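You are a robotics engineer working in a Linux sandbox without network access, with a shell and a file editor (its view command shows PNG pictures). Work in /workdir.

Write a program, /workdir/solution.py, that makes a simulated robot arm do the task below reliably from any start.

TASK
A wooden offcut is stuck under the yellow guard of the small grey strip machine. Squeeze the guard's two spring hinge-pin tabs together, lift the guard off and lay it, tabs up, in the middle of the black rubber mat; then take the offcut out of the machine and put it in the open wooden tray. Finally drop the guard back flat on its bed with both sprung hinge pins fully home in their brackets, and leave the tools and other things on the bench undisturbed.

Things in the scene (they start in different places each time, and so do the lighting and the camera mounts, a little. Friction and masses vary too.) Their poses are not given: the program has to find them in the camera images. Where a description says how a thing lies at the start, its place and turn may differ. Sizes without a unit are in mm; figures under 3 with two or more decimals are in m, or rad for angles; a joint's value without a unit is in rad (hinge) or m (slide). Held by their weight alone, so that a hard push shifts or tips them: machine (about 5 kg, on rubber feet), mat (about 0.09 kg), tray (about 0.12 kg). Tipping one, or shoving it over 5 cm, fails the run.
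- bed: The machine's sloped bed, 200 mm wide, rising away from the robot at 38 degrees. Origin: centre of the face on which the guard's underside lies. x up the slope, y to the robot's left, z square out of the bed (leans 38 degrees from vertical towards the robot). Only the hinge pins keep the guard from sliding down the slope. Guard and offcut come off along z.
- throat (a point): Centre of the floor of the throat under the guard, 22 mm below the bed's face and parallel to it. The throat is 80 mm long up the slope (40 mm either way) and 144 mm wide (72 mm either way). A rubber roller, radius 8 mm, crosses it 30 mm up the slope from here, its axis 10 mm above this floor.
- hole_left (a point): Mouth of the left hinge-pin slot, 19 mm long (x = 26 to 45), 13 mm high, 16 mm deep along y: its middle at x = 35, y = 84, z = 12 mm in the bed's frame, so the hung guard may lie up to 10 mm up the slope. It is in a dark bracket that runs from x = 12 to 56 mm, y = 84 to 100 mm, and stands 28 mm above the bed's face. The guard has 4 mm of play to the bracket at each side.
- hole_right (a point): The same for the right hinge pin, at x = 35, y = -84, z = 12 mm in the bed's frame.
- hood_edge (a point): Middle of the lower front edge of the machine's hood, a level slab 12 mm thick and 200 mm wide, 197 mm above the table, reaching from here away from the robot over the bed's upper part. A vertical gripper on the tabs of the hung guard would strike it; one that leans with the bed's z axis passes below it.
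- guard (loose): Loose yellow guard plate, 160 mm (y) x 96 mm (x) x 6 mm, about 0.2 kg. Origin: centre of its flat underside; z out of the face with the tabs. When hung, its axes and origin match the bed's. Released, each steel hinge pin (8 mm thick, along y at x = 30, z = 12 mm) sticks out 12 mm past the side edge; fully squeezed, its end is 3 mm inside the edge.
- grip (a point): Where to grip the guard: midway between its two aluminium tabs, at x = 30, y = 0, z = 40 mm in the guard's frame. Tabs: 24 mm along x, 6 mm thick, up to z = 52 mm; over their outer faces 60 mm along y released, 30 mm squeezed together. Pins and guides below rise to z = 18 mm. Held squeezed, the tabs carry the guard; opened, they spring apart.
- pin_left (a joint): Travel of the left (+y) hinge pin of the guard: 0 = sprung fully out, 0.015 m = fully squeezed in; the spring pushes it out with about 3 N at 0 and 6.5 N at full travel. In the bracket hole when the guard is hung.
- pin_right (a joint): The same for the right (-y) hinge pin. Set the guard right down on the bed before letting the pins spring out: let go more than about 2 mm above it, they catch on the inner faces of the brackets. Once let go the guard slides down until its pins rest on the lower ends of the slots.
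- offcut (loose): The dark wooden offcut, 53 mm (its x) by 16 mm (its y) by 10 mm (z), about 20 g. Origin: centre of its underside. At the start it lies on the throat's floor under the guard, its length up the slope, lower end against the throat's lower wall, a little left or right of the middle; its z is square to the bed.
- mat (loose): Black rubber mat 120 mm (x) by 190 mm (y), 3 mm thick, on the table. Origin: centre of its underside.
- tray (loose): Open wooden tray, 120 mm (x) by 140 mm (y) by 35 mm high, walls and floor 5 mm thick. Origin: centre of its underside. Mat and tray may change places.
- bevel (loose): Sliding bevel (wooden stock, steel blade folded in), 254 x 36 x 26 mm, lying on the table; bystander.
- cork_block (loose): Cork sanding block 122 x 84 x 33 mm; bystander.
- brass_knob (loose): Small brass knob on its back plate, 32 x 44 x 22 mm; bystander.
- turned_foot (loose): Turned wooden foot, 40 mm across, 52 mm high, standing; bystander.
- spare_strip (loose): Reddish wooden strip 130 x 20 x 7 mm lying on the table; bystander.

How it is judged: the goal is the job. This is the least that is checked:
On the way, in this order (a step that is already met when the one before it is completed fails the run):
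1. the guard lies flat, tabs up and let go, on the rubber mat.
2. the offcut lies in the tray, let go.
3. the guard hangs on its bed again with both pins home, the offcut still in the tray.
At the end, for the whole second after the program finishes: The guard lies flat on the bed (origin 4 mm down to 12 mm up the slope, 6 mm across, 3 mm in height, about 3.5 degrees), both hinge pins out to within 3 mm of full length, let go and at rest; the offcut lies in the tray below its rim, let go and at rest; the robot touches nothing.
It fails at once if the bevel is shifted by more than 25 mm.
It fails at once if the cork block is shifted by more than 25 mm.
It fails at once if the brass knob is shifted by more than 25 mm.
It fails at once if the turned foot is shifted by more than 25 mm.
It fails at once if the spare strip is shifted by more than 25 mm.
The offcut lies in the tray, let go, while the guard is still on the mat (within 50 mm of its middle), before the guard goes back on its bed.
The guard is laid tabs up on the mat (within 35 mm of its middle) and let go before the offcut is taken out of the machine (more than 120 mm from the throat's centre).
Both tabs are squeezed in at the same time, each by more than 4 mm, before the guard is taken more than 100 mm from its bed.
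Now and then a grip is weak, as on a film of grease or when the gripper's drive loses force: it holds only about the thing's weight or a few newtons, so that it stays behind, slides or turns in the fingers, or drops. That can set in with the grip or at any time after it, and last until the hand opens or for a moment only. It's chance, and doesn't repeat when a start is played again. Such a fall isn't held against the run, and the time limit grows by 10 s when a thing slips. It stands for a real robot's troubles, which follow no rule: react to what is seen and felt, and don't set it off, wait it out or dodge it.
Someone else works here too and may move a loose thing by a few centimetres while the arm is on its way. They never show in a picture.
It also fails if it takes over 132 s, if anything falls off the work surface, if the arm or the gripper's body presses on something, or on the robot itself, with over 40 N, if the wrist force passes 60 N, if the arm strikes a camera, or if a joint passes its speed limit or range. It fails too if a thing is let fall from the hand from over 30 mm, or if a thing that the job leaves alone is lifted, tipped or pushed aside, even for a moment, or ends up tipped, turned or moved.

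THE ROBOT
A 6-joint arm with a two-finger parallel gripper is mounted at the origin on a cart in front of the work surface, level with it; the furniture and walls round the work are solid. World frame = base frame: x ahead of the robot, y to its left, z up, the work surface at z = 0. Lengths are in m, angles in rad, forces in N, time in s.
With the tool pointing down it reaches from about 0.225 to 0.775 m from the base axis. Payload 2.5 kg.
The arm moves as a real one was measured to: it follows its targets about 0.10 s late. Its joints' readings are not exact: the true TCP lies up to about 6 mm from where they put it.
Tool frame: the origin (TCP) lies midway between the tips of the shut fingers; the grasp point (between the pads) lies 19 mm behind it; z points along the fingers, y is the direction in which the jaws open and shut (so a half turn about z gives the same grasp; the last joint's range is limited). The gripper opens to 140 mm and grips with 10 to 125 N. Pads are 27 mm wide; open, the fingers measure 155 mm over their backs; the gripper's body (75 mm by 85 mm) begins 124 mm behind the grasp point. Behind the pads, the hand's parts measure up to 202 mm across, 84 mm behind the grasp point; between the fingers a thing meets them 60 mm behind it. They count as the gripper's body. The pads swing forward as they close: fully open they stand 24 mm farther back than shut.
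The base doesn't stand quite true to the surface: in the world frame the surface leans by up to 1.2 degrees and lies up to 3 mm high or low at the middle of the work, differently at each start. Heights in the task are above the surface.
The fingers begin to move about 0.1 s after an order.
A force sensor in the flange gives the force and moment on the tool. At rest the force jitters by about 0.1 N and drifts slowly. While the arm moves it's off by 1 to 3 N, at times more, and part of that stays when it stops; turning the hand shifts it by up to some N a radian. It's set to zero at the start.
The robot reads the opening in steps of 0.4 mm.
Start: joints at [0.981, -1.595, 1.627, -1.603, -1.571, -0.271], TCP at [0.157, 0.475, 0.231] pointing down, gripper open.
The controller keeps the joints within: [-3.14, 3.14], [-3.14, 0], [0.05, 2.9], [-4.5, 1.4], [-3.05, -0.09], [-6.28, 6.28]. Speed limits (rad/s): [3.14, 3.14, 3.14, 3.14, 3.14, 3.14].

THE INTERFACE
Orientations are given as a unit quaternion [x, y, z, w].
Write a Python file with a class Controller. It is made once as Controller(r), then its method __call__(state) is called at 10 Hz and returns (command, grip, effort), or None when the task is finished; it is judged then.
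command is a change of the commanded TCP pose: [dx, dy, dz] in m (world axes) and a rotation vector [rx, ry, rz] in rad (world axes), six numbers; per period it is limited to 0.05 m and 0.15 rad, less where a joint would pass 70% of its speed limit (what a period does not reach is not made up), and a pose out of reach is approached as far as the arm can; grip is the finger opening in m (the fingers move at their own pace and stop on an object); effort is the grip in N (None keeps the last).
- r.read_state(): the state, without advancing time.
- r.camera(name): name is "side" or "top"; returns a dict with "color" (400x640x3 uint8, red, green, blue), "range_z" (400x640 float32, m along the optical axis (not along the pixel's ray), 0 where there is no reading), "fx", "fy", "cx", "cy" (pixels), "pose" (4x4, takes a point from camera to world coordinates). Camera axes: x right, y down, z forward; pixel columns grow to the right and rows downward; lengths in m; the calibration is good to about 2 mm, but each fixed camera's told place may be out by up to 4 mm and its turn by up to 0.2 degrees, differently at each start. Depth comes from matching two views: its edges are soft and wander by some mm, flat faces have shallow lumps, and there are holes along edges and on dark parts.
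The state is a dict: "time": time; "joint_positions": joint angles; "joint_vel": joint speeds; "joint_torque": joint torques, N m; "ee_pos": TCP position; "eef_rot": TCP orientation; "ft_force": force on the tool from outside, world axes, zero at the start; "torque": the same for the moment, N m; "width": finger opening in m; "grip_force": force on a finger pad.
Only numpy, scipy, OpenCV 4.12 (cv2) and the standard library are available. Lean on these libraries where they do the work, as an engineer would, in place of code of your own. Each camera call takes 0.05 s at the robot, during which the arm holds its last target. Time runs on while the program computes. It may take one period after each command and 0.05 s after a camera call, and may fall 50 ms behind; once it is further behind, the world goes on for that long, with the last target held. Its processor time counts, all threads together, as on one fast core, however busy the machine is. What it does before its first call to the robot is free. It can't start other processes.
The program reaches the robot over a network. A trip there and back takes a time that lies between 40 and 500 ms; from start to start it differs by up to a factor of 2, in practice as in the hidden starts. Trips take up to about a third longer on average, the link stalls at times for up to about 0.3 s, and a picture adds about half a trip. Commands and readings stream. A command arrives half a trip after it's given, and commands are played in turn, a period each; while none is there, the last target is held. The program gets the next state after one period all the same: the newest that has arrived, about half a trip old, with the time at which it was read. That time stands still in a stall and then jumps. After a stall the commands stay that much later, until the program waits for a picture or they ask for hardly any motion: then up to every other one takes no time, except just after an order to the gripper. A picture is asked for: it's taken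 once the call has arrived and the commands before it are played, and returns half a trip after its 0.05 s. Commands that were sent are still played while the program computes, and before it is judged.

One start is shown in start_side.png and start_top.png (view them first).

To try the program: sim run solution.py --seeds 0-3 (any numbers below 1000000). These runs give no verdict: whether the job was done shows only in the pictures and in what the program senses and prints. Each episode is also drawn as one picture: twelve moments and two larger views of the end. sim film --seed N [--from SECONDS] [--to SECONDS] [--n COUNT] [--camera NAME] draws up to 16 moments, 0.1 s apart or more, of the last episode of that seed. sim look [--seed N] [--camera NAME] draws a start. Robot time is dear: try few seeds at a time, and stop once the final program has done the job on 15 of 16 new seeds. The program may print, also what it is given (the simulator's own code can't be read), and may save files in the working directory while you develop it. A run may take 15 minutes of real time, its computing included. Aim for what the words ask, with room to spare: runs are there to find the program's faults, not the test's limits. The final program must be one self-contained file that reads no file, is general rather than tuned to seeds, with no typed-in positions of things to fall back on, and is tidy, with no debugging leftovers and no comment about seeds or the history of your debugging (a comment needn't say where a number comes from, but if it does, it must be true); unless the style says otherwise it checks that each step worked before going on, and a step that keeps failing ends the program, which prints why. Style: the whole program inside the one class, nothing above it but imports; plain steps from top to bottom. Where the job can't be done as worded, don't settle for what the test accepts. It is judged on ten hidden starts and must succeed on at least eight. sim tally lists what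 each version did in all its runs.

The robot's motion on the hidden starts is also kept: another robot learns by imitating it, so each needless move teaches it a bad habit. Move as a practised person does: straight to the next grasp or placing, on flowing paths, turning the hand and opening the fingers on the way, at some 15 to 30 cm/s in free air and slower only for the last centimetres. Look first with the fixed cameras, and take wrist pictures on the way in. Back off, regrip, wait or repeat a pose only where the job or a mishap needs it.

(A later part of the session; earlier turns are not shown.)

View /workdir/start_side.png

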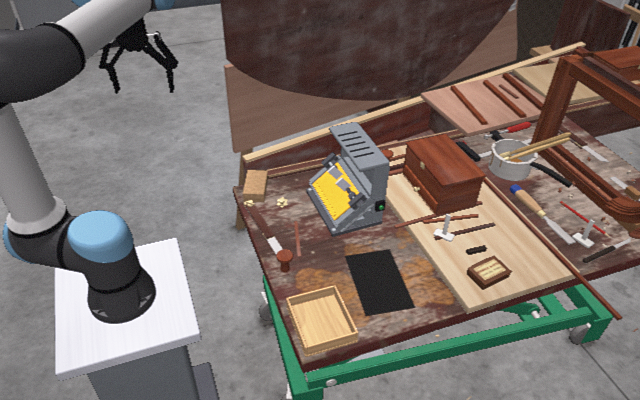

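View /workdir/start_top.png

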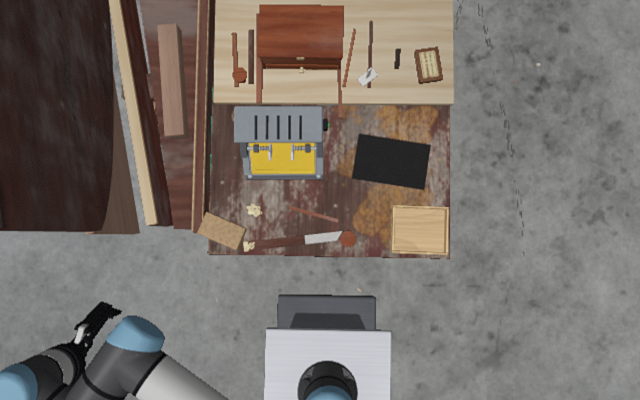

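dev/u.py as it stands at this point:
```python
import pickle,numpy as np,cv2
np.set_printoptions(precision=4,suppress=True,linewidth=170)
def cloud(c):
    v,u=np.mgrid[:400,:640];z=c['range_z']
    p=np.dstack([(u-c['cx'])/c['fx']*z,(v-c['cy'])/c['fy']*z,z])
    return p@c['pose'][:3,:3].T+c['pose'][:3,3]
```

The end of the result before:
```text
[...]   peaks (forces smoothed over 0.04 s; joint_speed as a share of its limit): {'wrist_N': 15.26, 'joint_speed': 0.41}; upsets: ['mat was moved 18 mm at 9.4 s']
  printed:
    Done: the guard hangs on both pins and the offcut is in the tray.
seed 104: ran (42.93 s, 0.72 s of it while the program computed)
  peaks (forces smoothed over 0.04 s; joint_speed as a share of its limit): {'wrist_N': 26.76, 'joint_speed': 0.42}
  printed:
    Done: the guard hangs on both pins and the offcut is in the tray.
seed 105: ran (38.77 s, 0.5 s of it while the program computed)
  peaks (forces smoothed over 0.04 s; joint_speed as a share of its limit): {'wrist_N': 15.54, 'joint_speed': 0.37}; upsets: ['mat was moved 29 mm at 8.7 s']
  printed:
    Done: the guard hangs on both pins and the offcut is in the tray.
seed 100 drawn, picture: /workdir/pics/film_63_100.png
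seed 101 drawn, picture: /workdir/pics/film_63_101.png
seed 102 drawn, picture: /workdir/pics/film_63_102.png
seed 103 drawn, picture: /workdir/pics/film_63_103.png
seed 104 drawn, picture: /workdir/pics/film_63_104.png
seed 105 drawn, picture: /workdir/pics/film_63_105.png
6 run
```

```bash
cd /workdir; sim run solution.py --seeds 106-110 | grep -v "printed"; sim run solution.py --seeds 111-115 | grep -v printed
```

```text
seed 106: ran (37.78 s, 1.21 s of it while the program computed)
  peaks (forces smoothed over 0.04 s; joint_speed as a share of its limit): {'wrist_N': 23.52, 'joint_speed': 0.38}
    Done: the guard hangs on both pins and the offcut is in the tray.
seed 107: ran (40.39 s, 0.93 s of it while the program computed)
  peaks (forces smoothed over 0.04 s; joint_speed as a share of its limit): {'wrist_N': 20.71, 'joint_speed': 0.32}
    Done: the guard hangs on both pins and the offcut is in the tray.
seed 108: ran (42.62 s, 1.22 s of it while the program computed)
  peaks (forces smoothed over 0.04 s; joint_speed as a share of its limit): {'wrist_N': 14.03, 'joint_speed': 0.36}; upsets: ['mat was moved 27 mm at 9.3 s']
    Done: the guard hangs on both pins and the offcut is in the tray.
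seed 109: ran (44.96 s, 0.97 s of it while the program computed)
  peaks (forces smoothed over 0.04 s; joint_speed as a share of its limit): {'wrist_N': 15.73, 'joint_speed': 0.38}
    Done: the guard hangs on both pins and the offcut is in the tray.
seed 110: ran (38.63 s, 0.67 s of it while the program computed)
  peaks (forces smoothed over 0.04 s; joint_speed as a share of its limit): {'wrist_N': 17.5, 'joint_speed': 0.38}
    Done: the guard hangs on both pins and the offcut is in the tray.
seed 106 drawn, picture: /workdir/pics/film_68_106.png
seed 107 drawn, picture: /workdir/pics/film_68_107.png
seed 108 drawn, picture: /workdir/pics/film_68_108.png
seed 109 drawn, picture: /workdir/pics/film_68_109.png
seed 110 drawn, picture: /workdir/pics/film_68_110.png
5 run
seed 111: ran (41.76 s, 0.98 s of it while the program computed)
  peaks (forces smoothed over 0.04 s; joint_speed as a share of its limit): {'wrist_N': 17.16, 'joint_speed': 0.4}
    Done: the guard hangs on both pins and the offcut is in the tray.
seed 112: ran (41.96 s, 0.74 s of it while the program computed)
  peaks (forces smoothed over 0.04 s; joint_speed as a share of its limit): {'wrist_N': 20.13, 'joint_speed': 0.42}
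    Done: the guard hangs on both pins and the offcut is in the tray.
seed 113: ran (40.94 s, 0.94 s of it while the program computed)
  peaks (forces smoothed over 0.04 s; joint_speed as a share of its limit): {'wrist_N': 10.78, 'joint_speed': 0.36}
    Done: the guard hangs on both pins and the offcut is in the tray.
seed 114: ran (42.51 s, 0.68 s of it while the program computed)
  peaks (forces smoothed over 0.04 s; joint_speed as a share of its limit): {'wrist_N': 19.26, 'joint_speed': 0.41}
    Done: the guard hangs on both pins and the offcut is in the tray.
seed 115: ran (40.4 s, 0.59 s of it while the program computed)
  peaks (forces smoothed over 0.04 s; joint_speed as a share of its limit): {'wrist_N': 13.6, 'joint_speed': 0.39}
    Done: the guard hangs on both pins and the offcut is in the tray.
seed 111 drawn, picture: /workdir/pics/film_73_111.png
seed 112 drawn, picture: /workdir/pics/film_73_112.png
seed 113 drawn, picture: /workdir/pics/film_73_113.png
seed 114 drawn, picture: /workdir/pics/film_73_114.png
seed 115 drawn, picture: /workdir/pics/film_73_115.png
5 run
```

```bash
cd /workdir; sim look --seed 100 --camera top; for s in $(seq 101 115); do sim look --seed $s --camera top >/dev/null; done; ls pics | grep -v film | head -30; sim tally | tail -30
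```

```text
picture: /workdir/pics/look_1.png
look_1.png
look_10.png
look_11.png
look_12.png
look_13.png
look_14.png
look_15.png
look_16.png
look_2.png
look_3.png
look_4.png
look_5.png
look_6.png
look_7.png
look_8.png
look_9.png
part_0_6.png
part_1_5.png
version 1, dev/cap.py: 6 runs, on seeds 0-5; peak wrist force 0 N, highest fall 0 mm, largest shift of a thing to be left alone 0 mm
version 2, dev/exp.py: 2 runs, on seeds 0-1; peak wrist force 56 N, highest fall 0 mm, largest shift of a thing to be left alone 0 mm
version 3, dev/dbg.py: 2 runs, on seeds 0-1; peak wrist force 62 N, highest fall 1 mm, largest shift of a thing to be left alone 0 mm
version 4, dev/dbg.py: 5 runs, on seeds 1-5; peak wrist force 48 N, highest fall 0 mm, largest shift of a thing to be left alone 0 mm
version 5, dev/dbg.py: 4 runs, on seeds 1-4; peak wrist force 31 N, highest fall 1 mm, largest shift of a thing to be left alone 0 mm
version 6, dev/dbg.py: 6 runs, on seeds 5-10; peak wrist force 24 N, highest fall 1 mm, largest shift of a thing to be left alone 0 mm
version 7, dev/cap.py: 24 runs, on seeds 11-34; peak wrist force 0 N, highest fall 0 mm, largest shift of a thing to be left alone 0 mm
version 8, dev/dbg.py: 4 runs, on seeds 5-6,8,10; peak wrist force 27 N, highest fall 79 mm, largest shift of a thing to be left alone 83 mm
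version 9, dev/dbg.py: 4 runs, on seeds 5-6,8,10; peak wrist force 21 N, highest fall 17 mm, largest shift of a thing to be left alone 78 mm
version 10, solution.py as it stands: 16 runs, on seeds 100-115; peak wrist force 28 N, highest fall 2 mm, largest shift of a thing to be left alone 2 mm
```

```bash
cd /workdir; cat > dev/m.py <<'E'
from u import *
import glob
t=[]
for i,s in enumerate(range(100,116)):
    e=cv2.imread(glob.glob(f'pics/film_*_{s}.png')[0])[675:,:600];a=cv2.imread(f'pics/look_{i+1}.png')
    if i==0:print(a.shape,e.shape)
    t.append(cv2.resize(e[100:330,130:480],None,fx=1.4,fy=1.4,interpolation=cv2.INTER_CUBIC))
cv2.imwrite('dev/all.png',np.vstack([np.hstack(t[i:i+4]) for i in range(0,16,4)]))
t=[]
for f in('film_51_10','film_53_6','film_55_10','film_52_5'):
    t.append(cv2.resize(cv2.imread(f'pics/{f}.png')[675:,:600][100:330,130:480],None,fx=1.4,fy=1.4,interpolation=cv2.INTER_CUBIC))
cv2.imwrite('dev/all2.png',np.hstack(t))
E
python3 dev/m.py
```

View /workdir/dev/all.png

View /workdir/dev/all2.png

```text
(400, 640, 3) (450, 600, 3)
```

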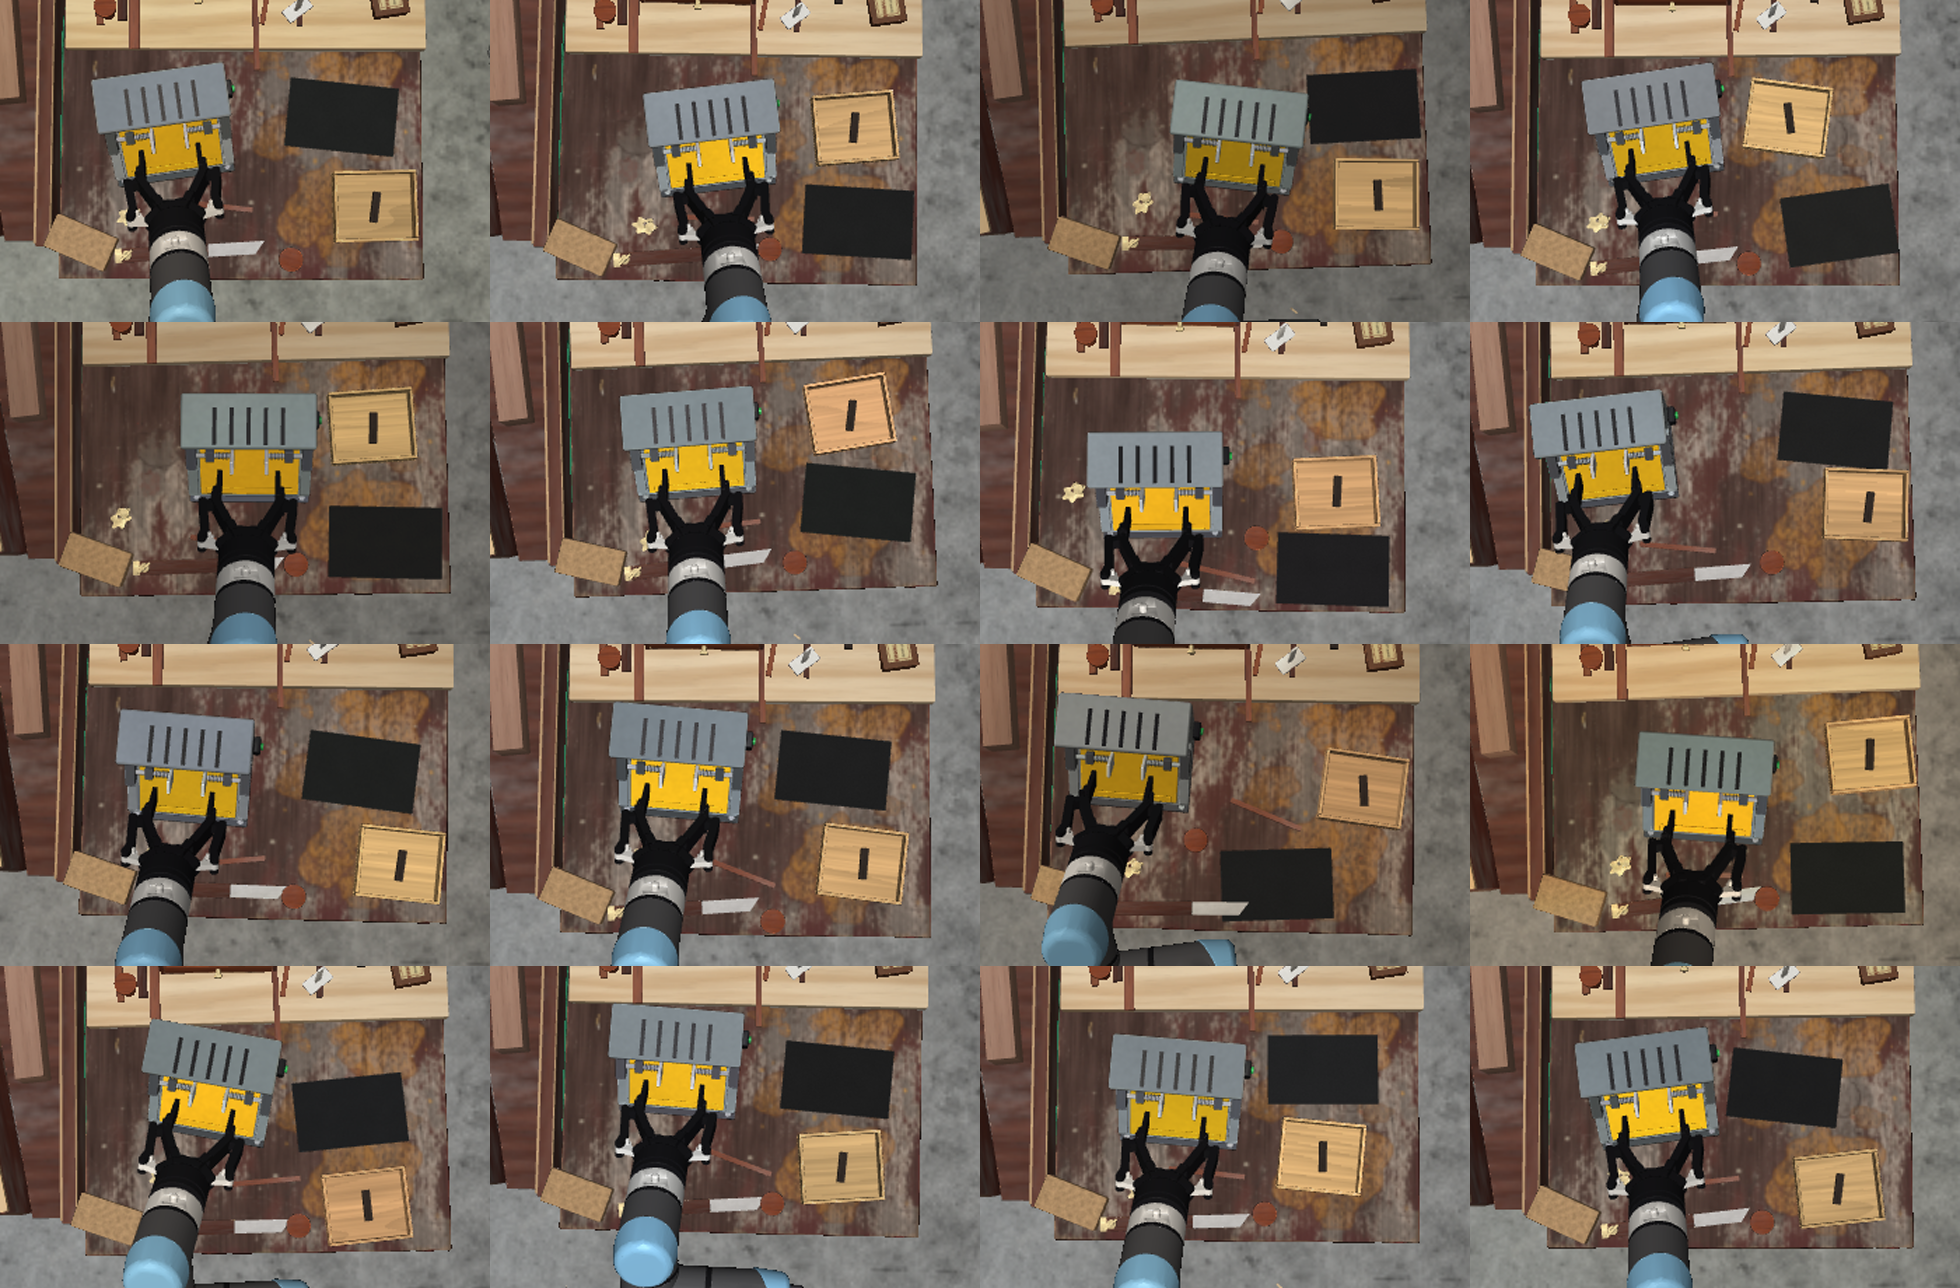

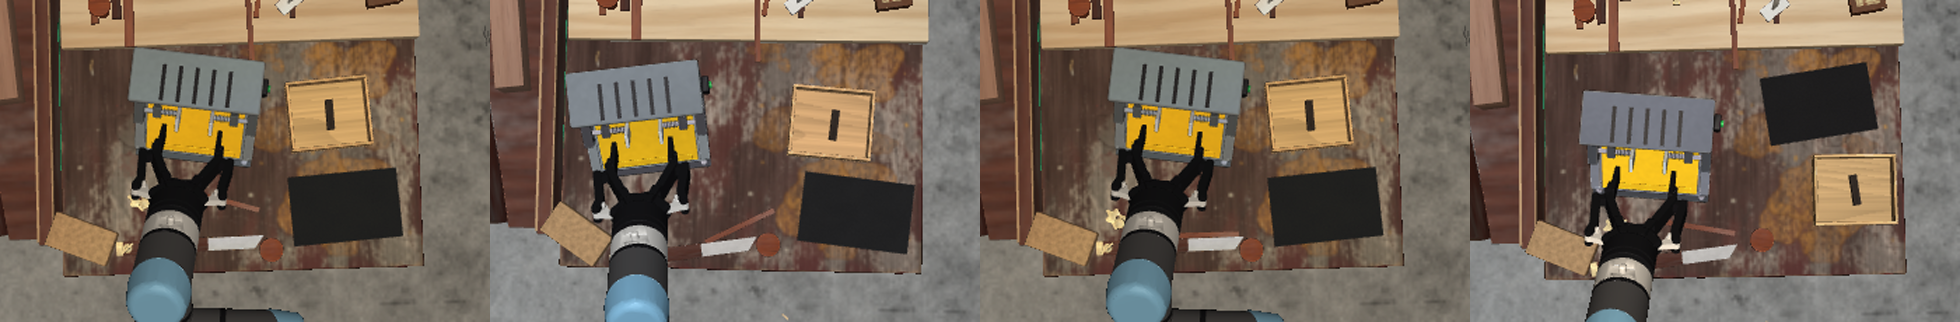

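```bash
cd /workdir; sim film --seed 110 --from 10 --to 31 --n 16 --camera top; python3 -c "
import cv2,numpy as np
a=cv2.imread('pics/look_11.png');e=cv2.imread('pics/film_68_110.png')
cv2.imwrite('dev/all.png',np.hstack([cv2.resize(a[130:290,220:460],(900,600),interpolation=2),cv2.resize(e[675:,:600][150:330,190:460],(900,600),interpolation=2)]))"
```

View /workdir/dev/all.png

View /workdir/pics/film_68_110.png

```text
picture: /workdir/pics/part_2_110.png
```

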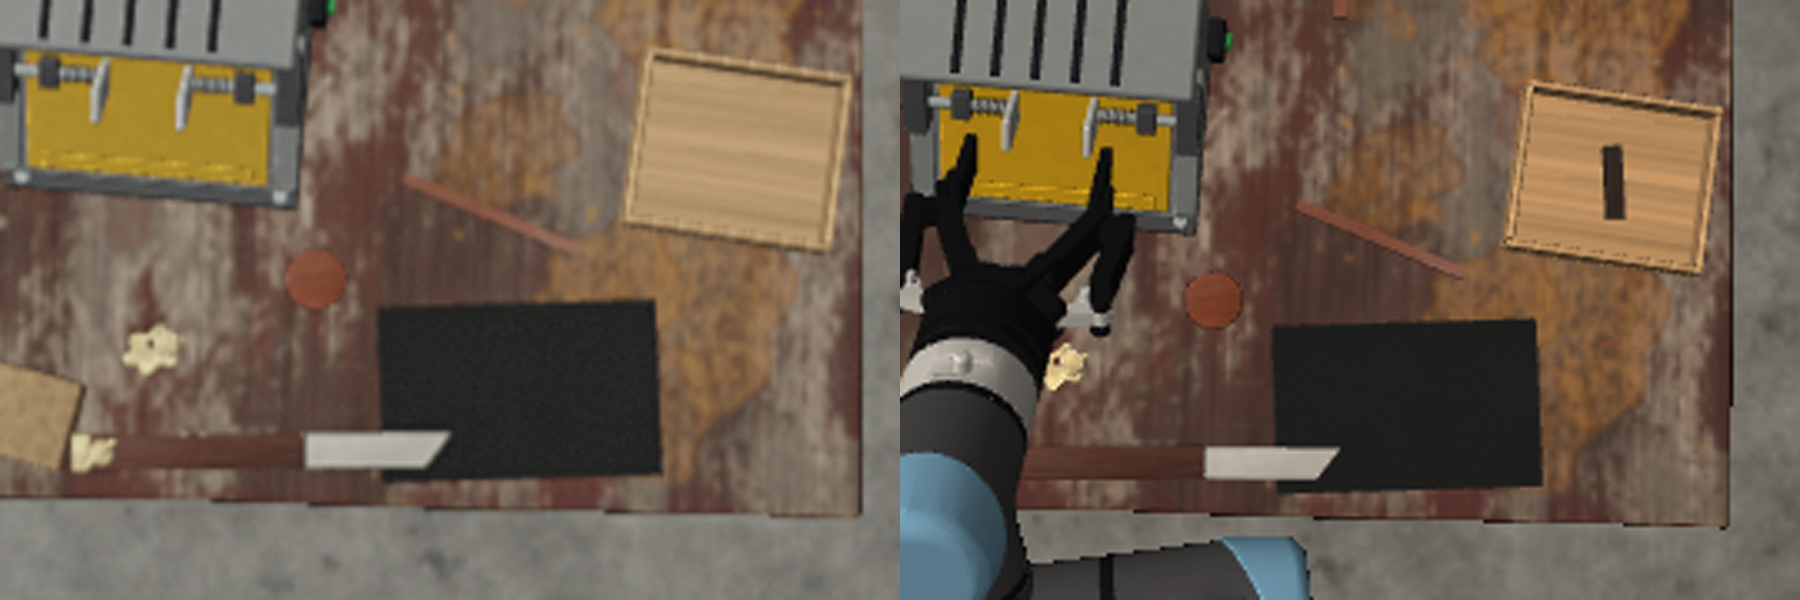

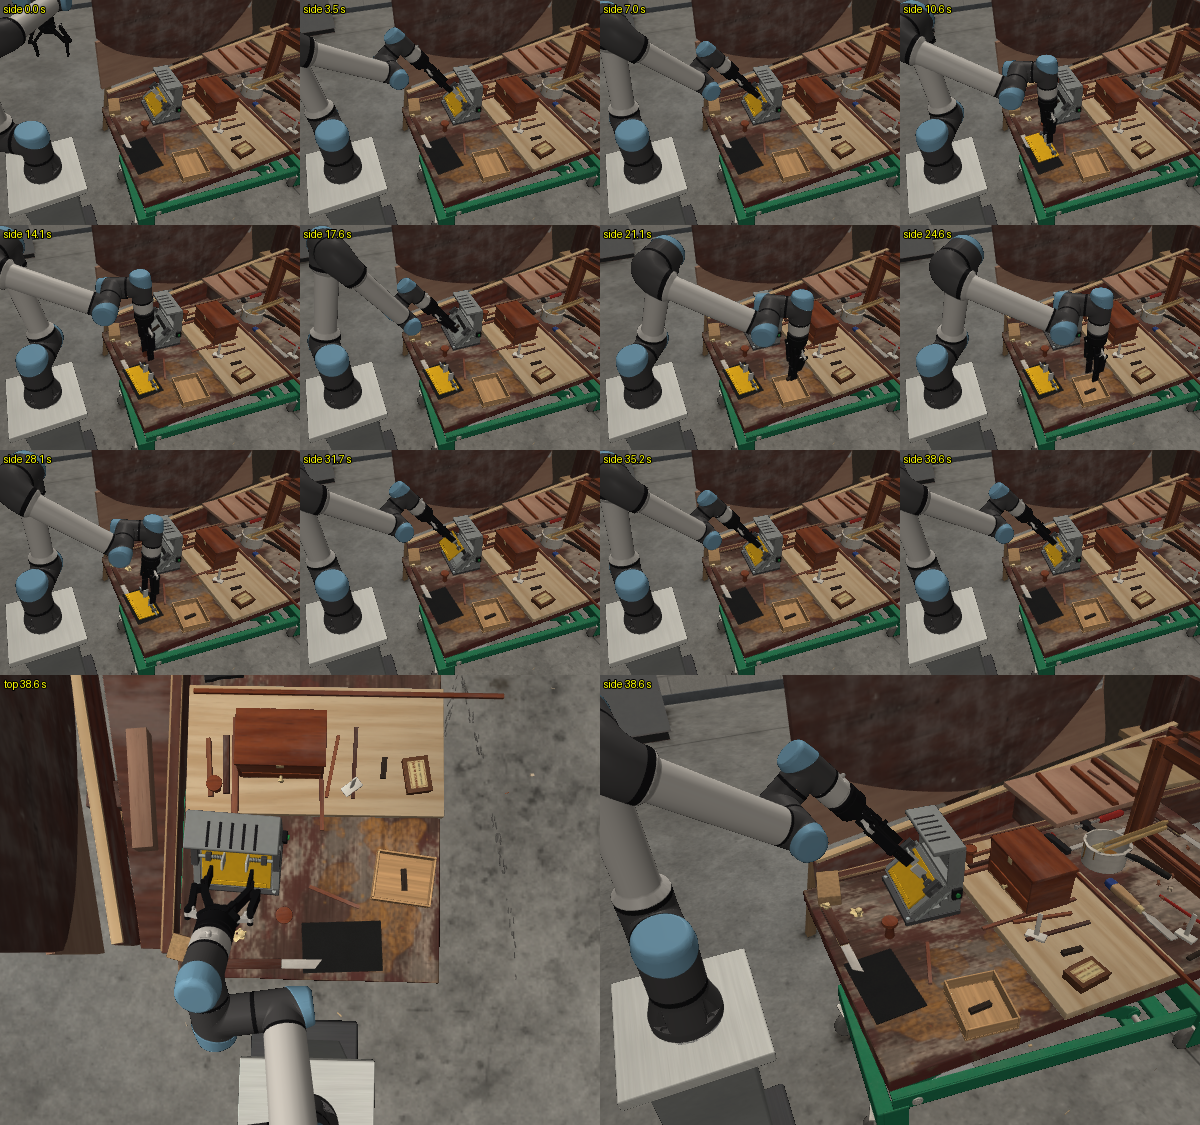

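```bash
cd /workdir; sim film --seed 110 --from 11.6 --to 14.6 --n 4 --camera side; ls -t pics | head -1; python3 -c "
import cv2,glob,os
f=max(glob.glob('pics/part_*'),key=os.path.getmtime);a=cv2.imread(f);print(a.shape);cv2.imwrite('dev/all.png',cv2.resize(a,None,fx=1.6,fy=1.6,interpolation=2))"; grep -nE "seed|debug|open\(" solution.py; wc -l solution.py
```

View /workdir/dev/all.png

```text
picture: /workdir/pics/part_3_110.png
part_3_110.png
(900, 1200, 3)
714 solution.py
```

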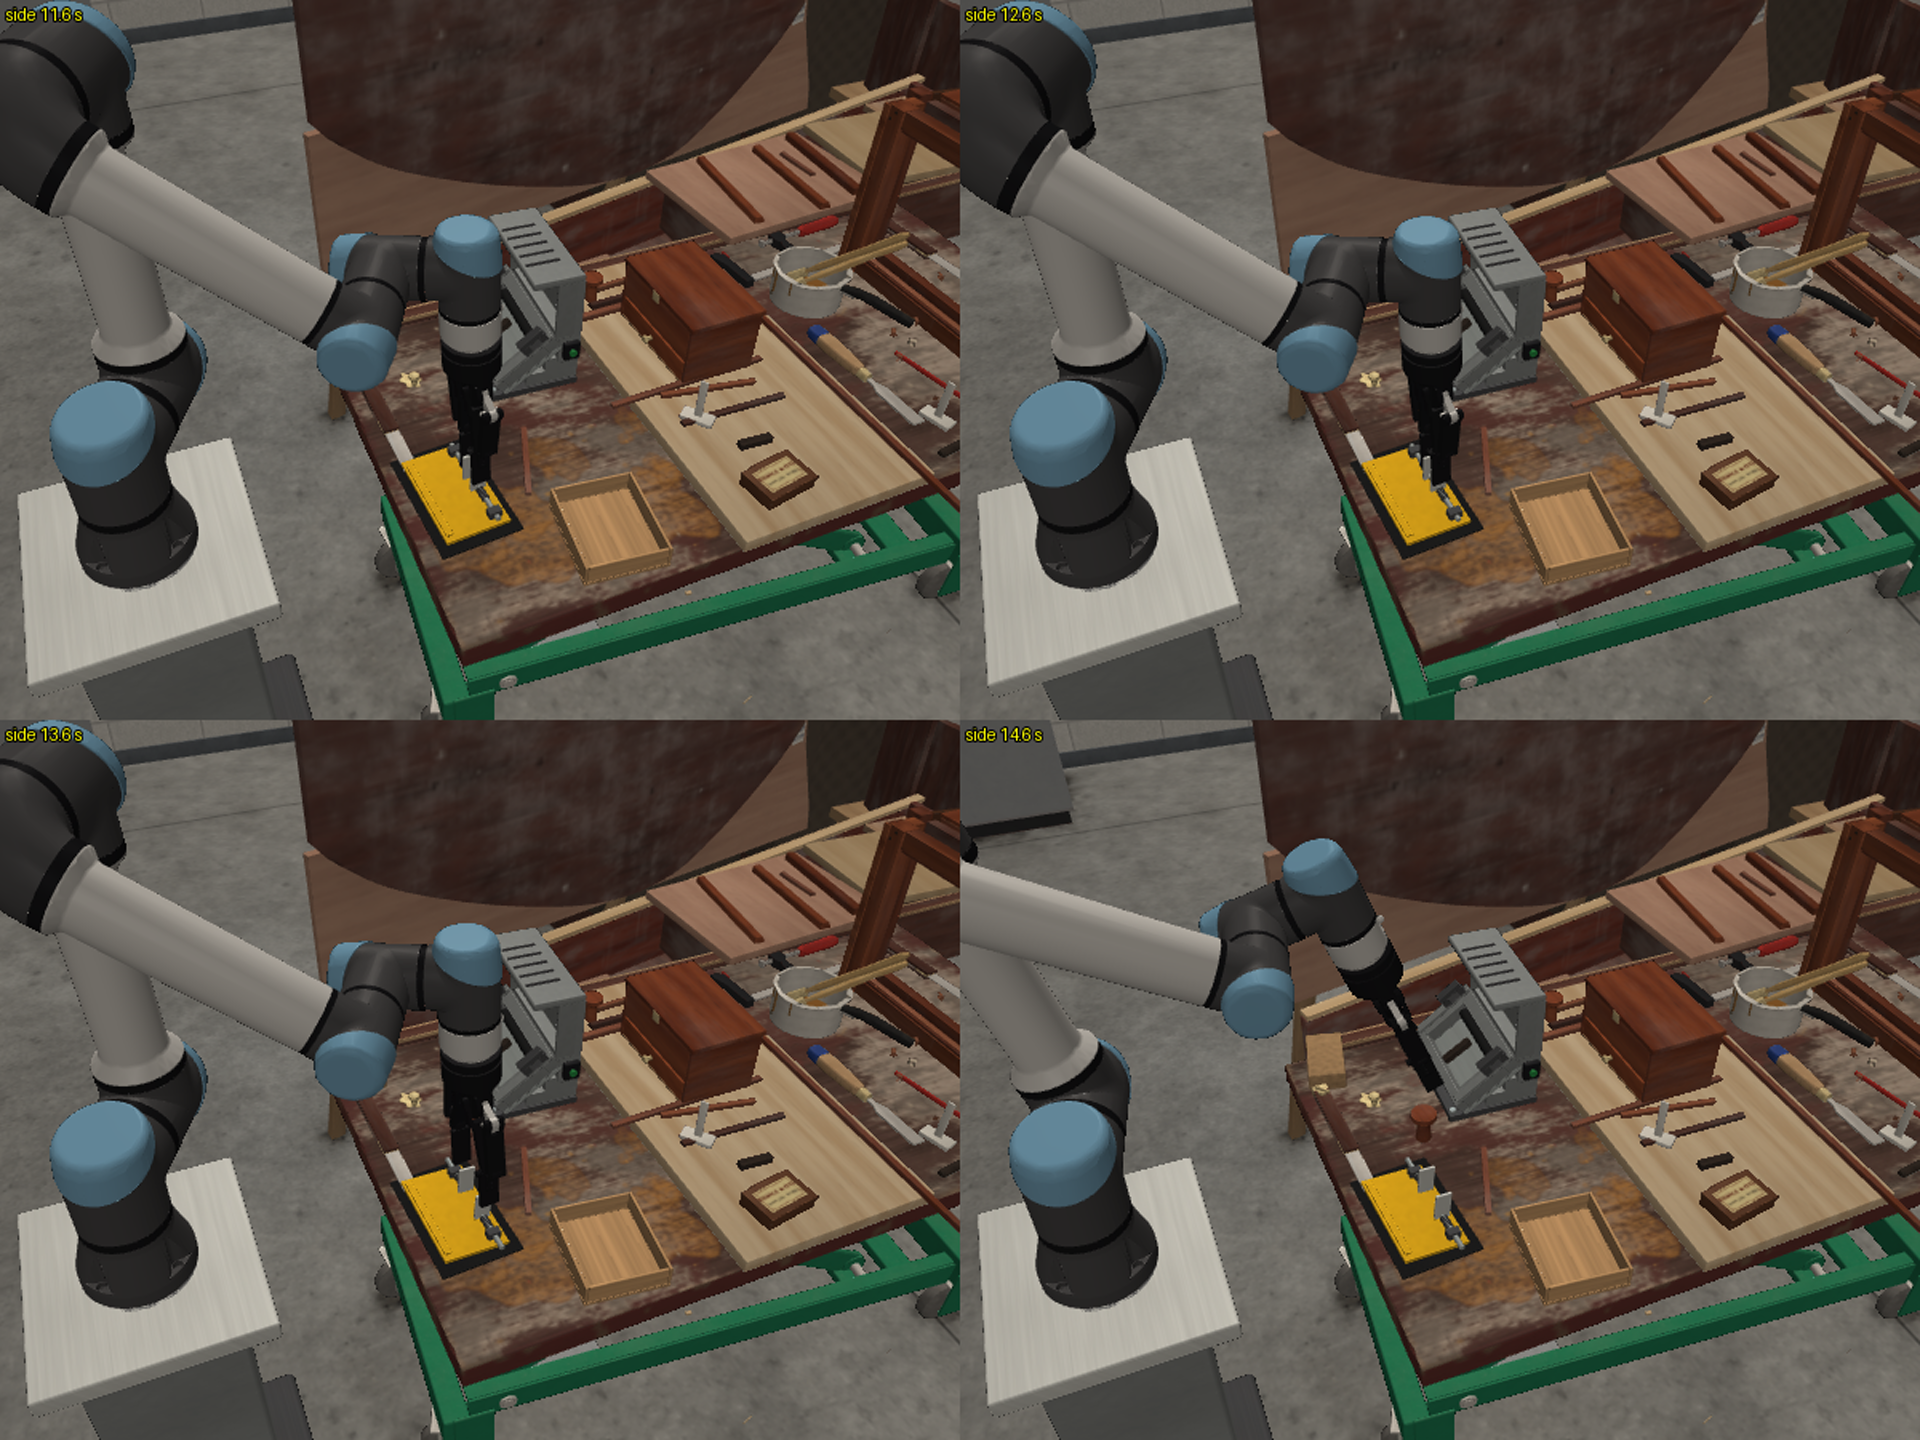

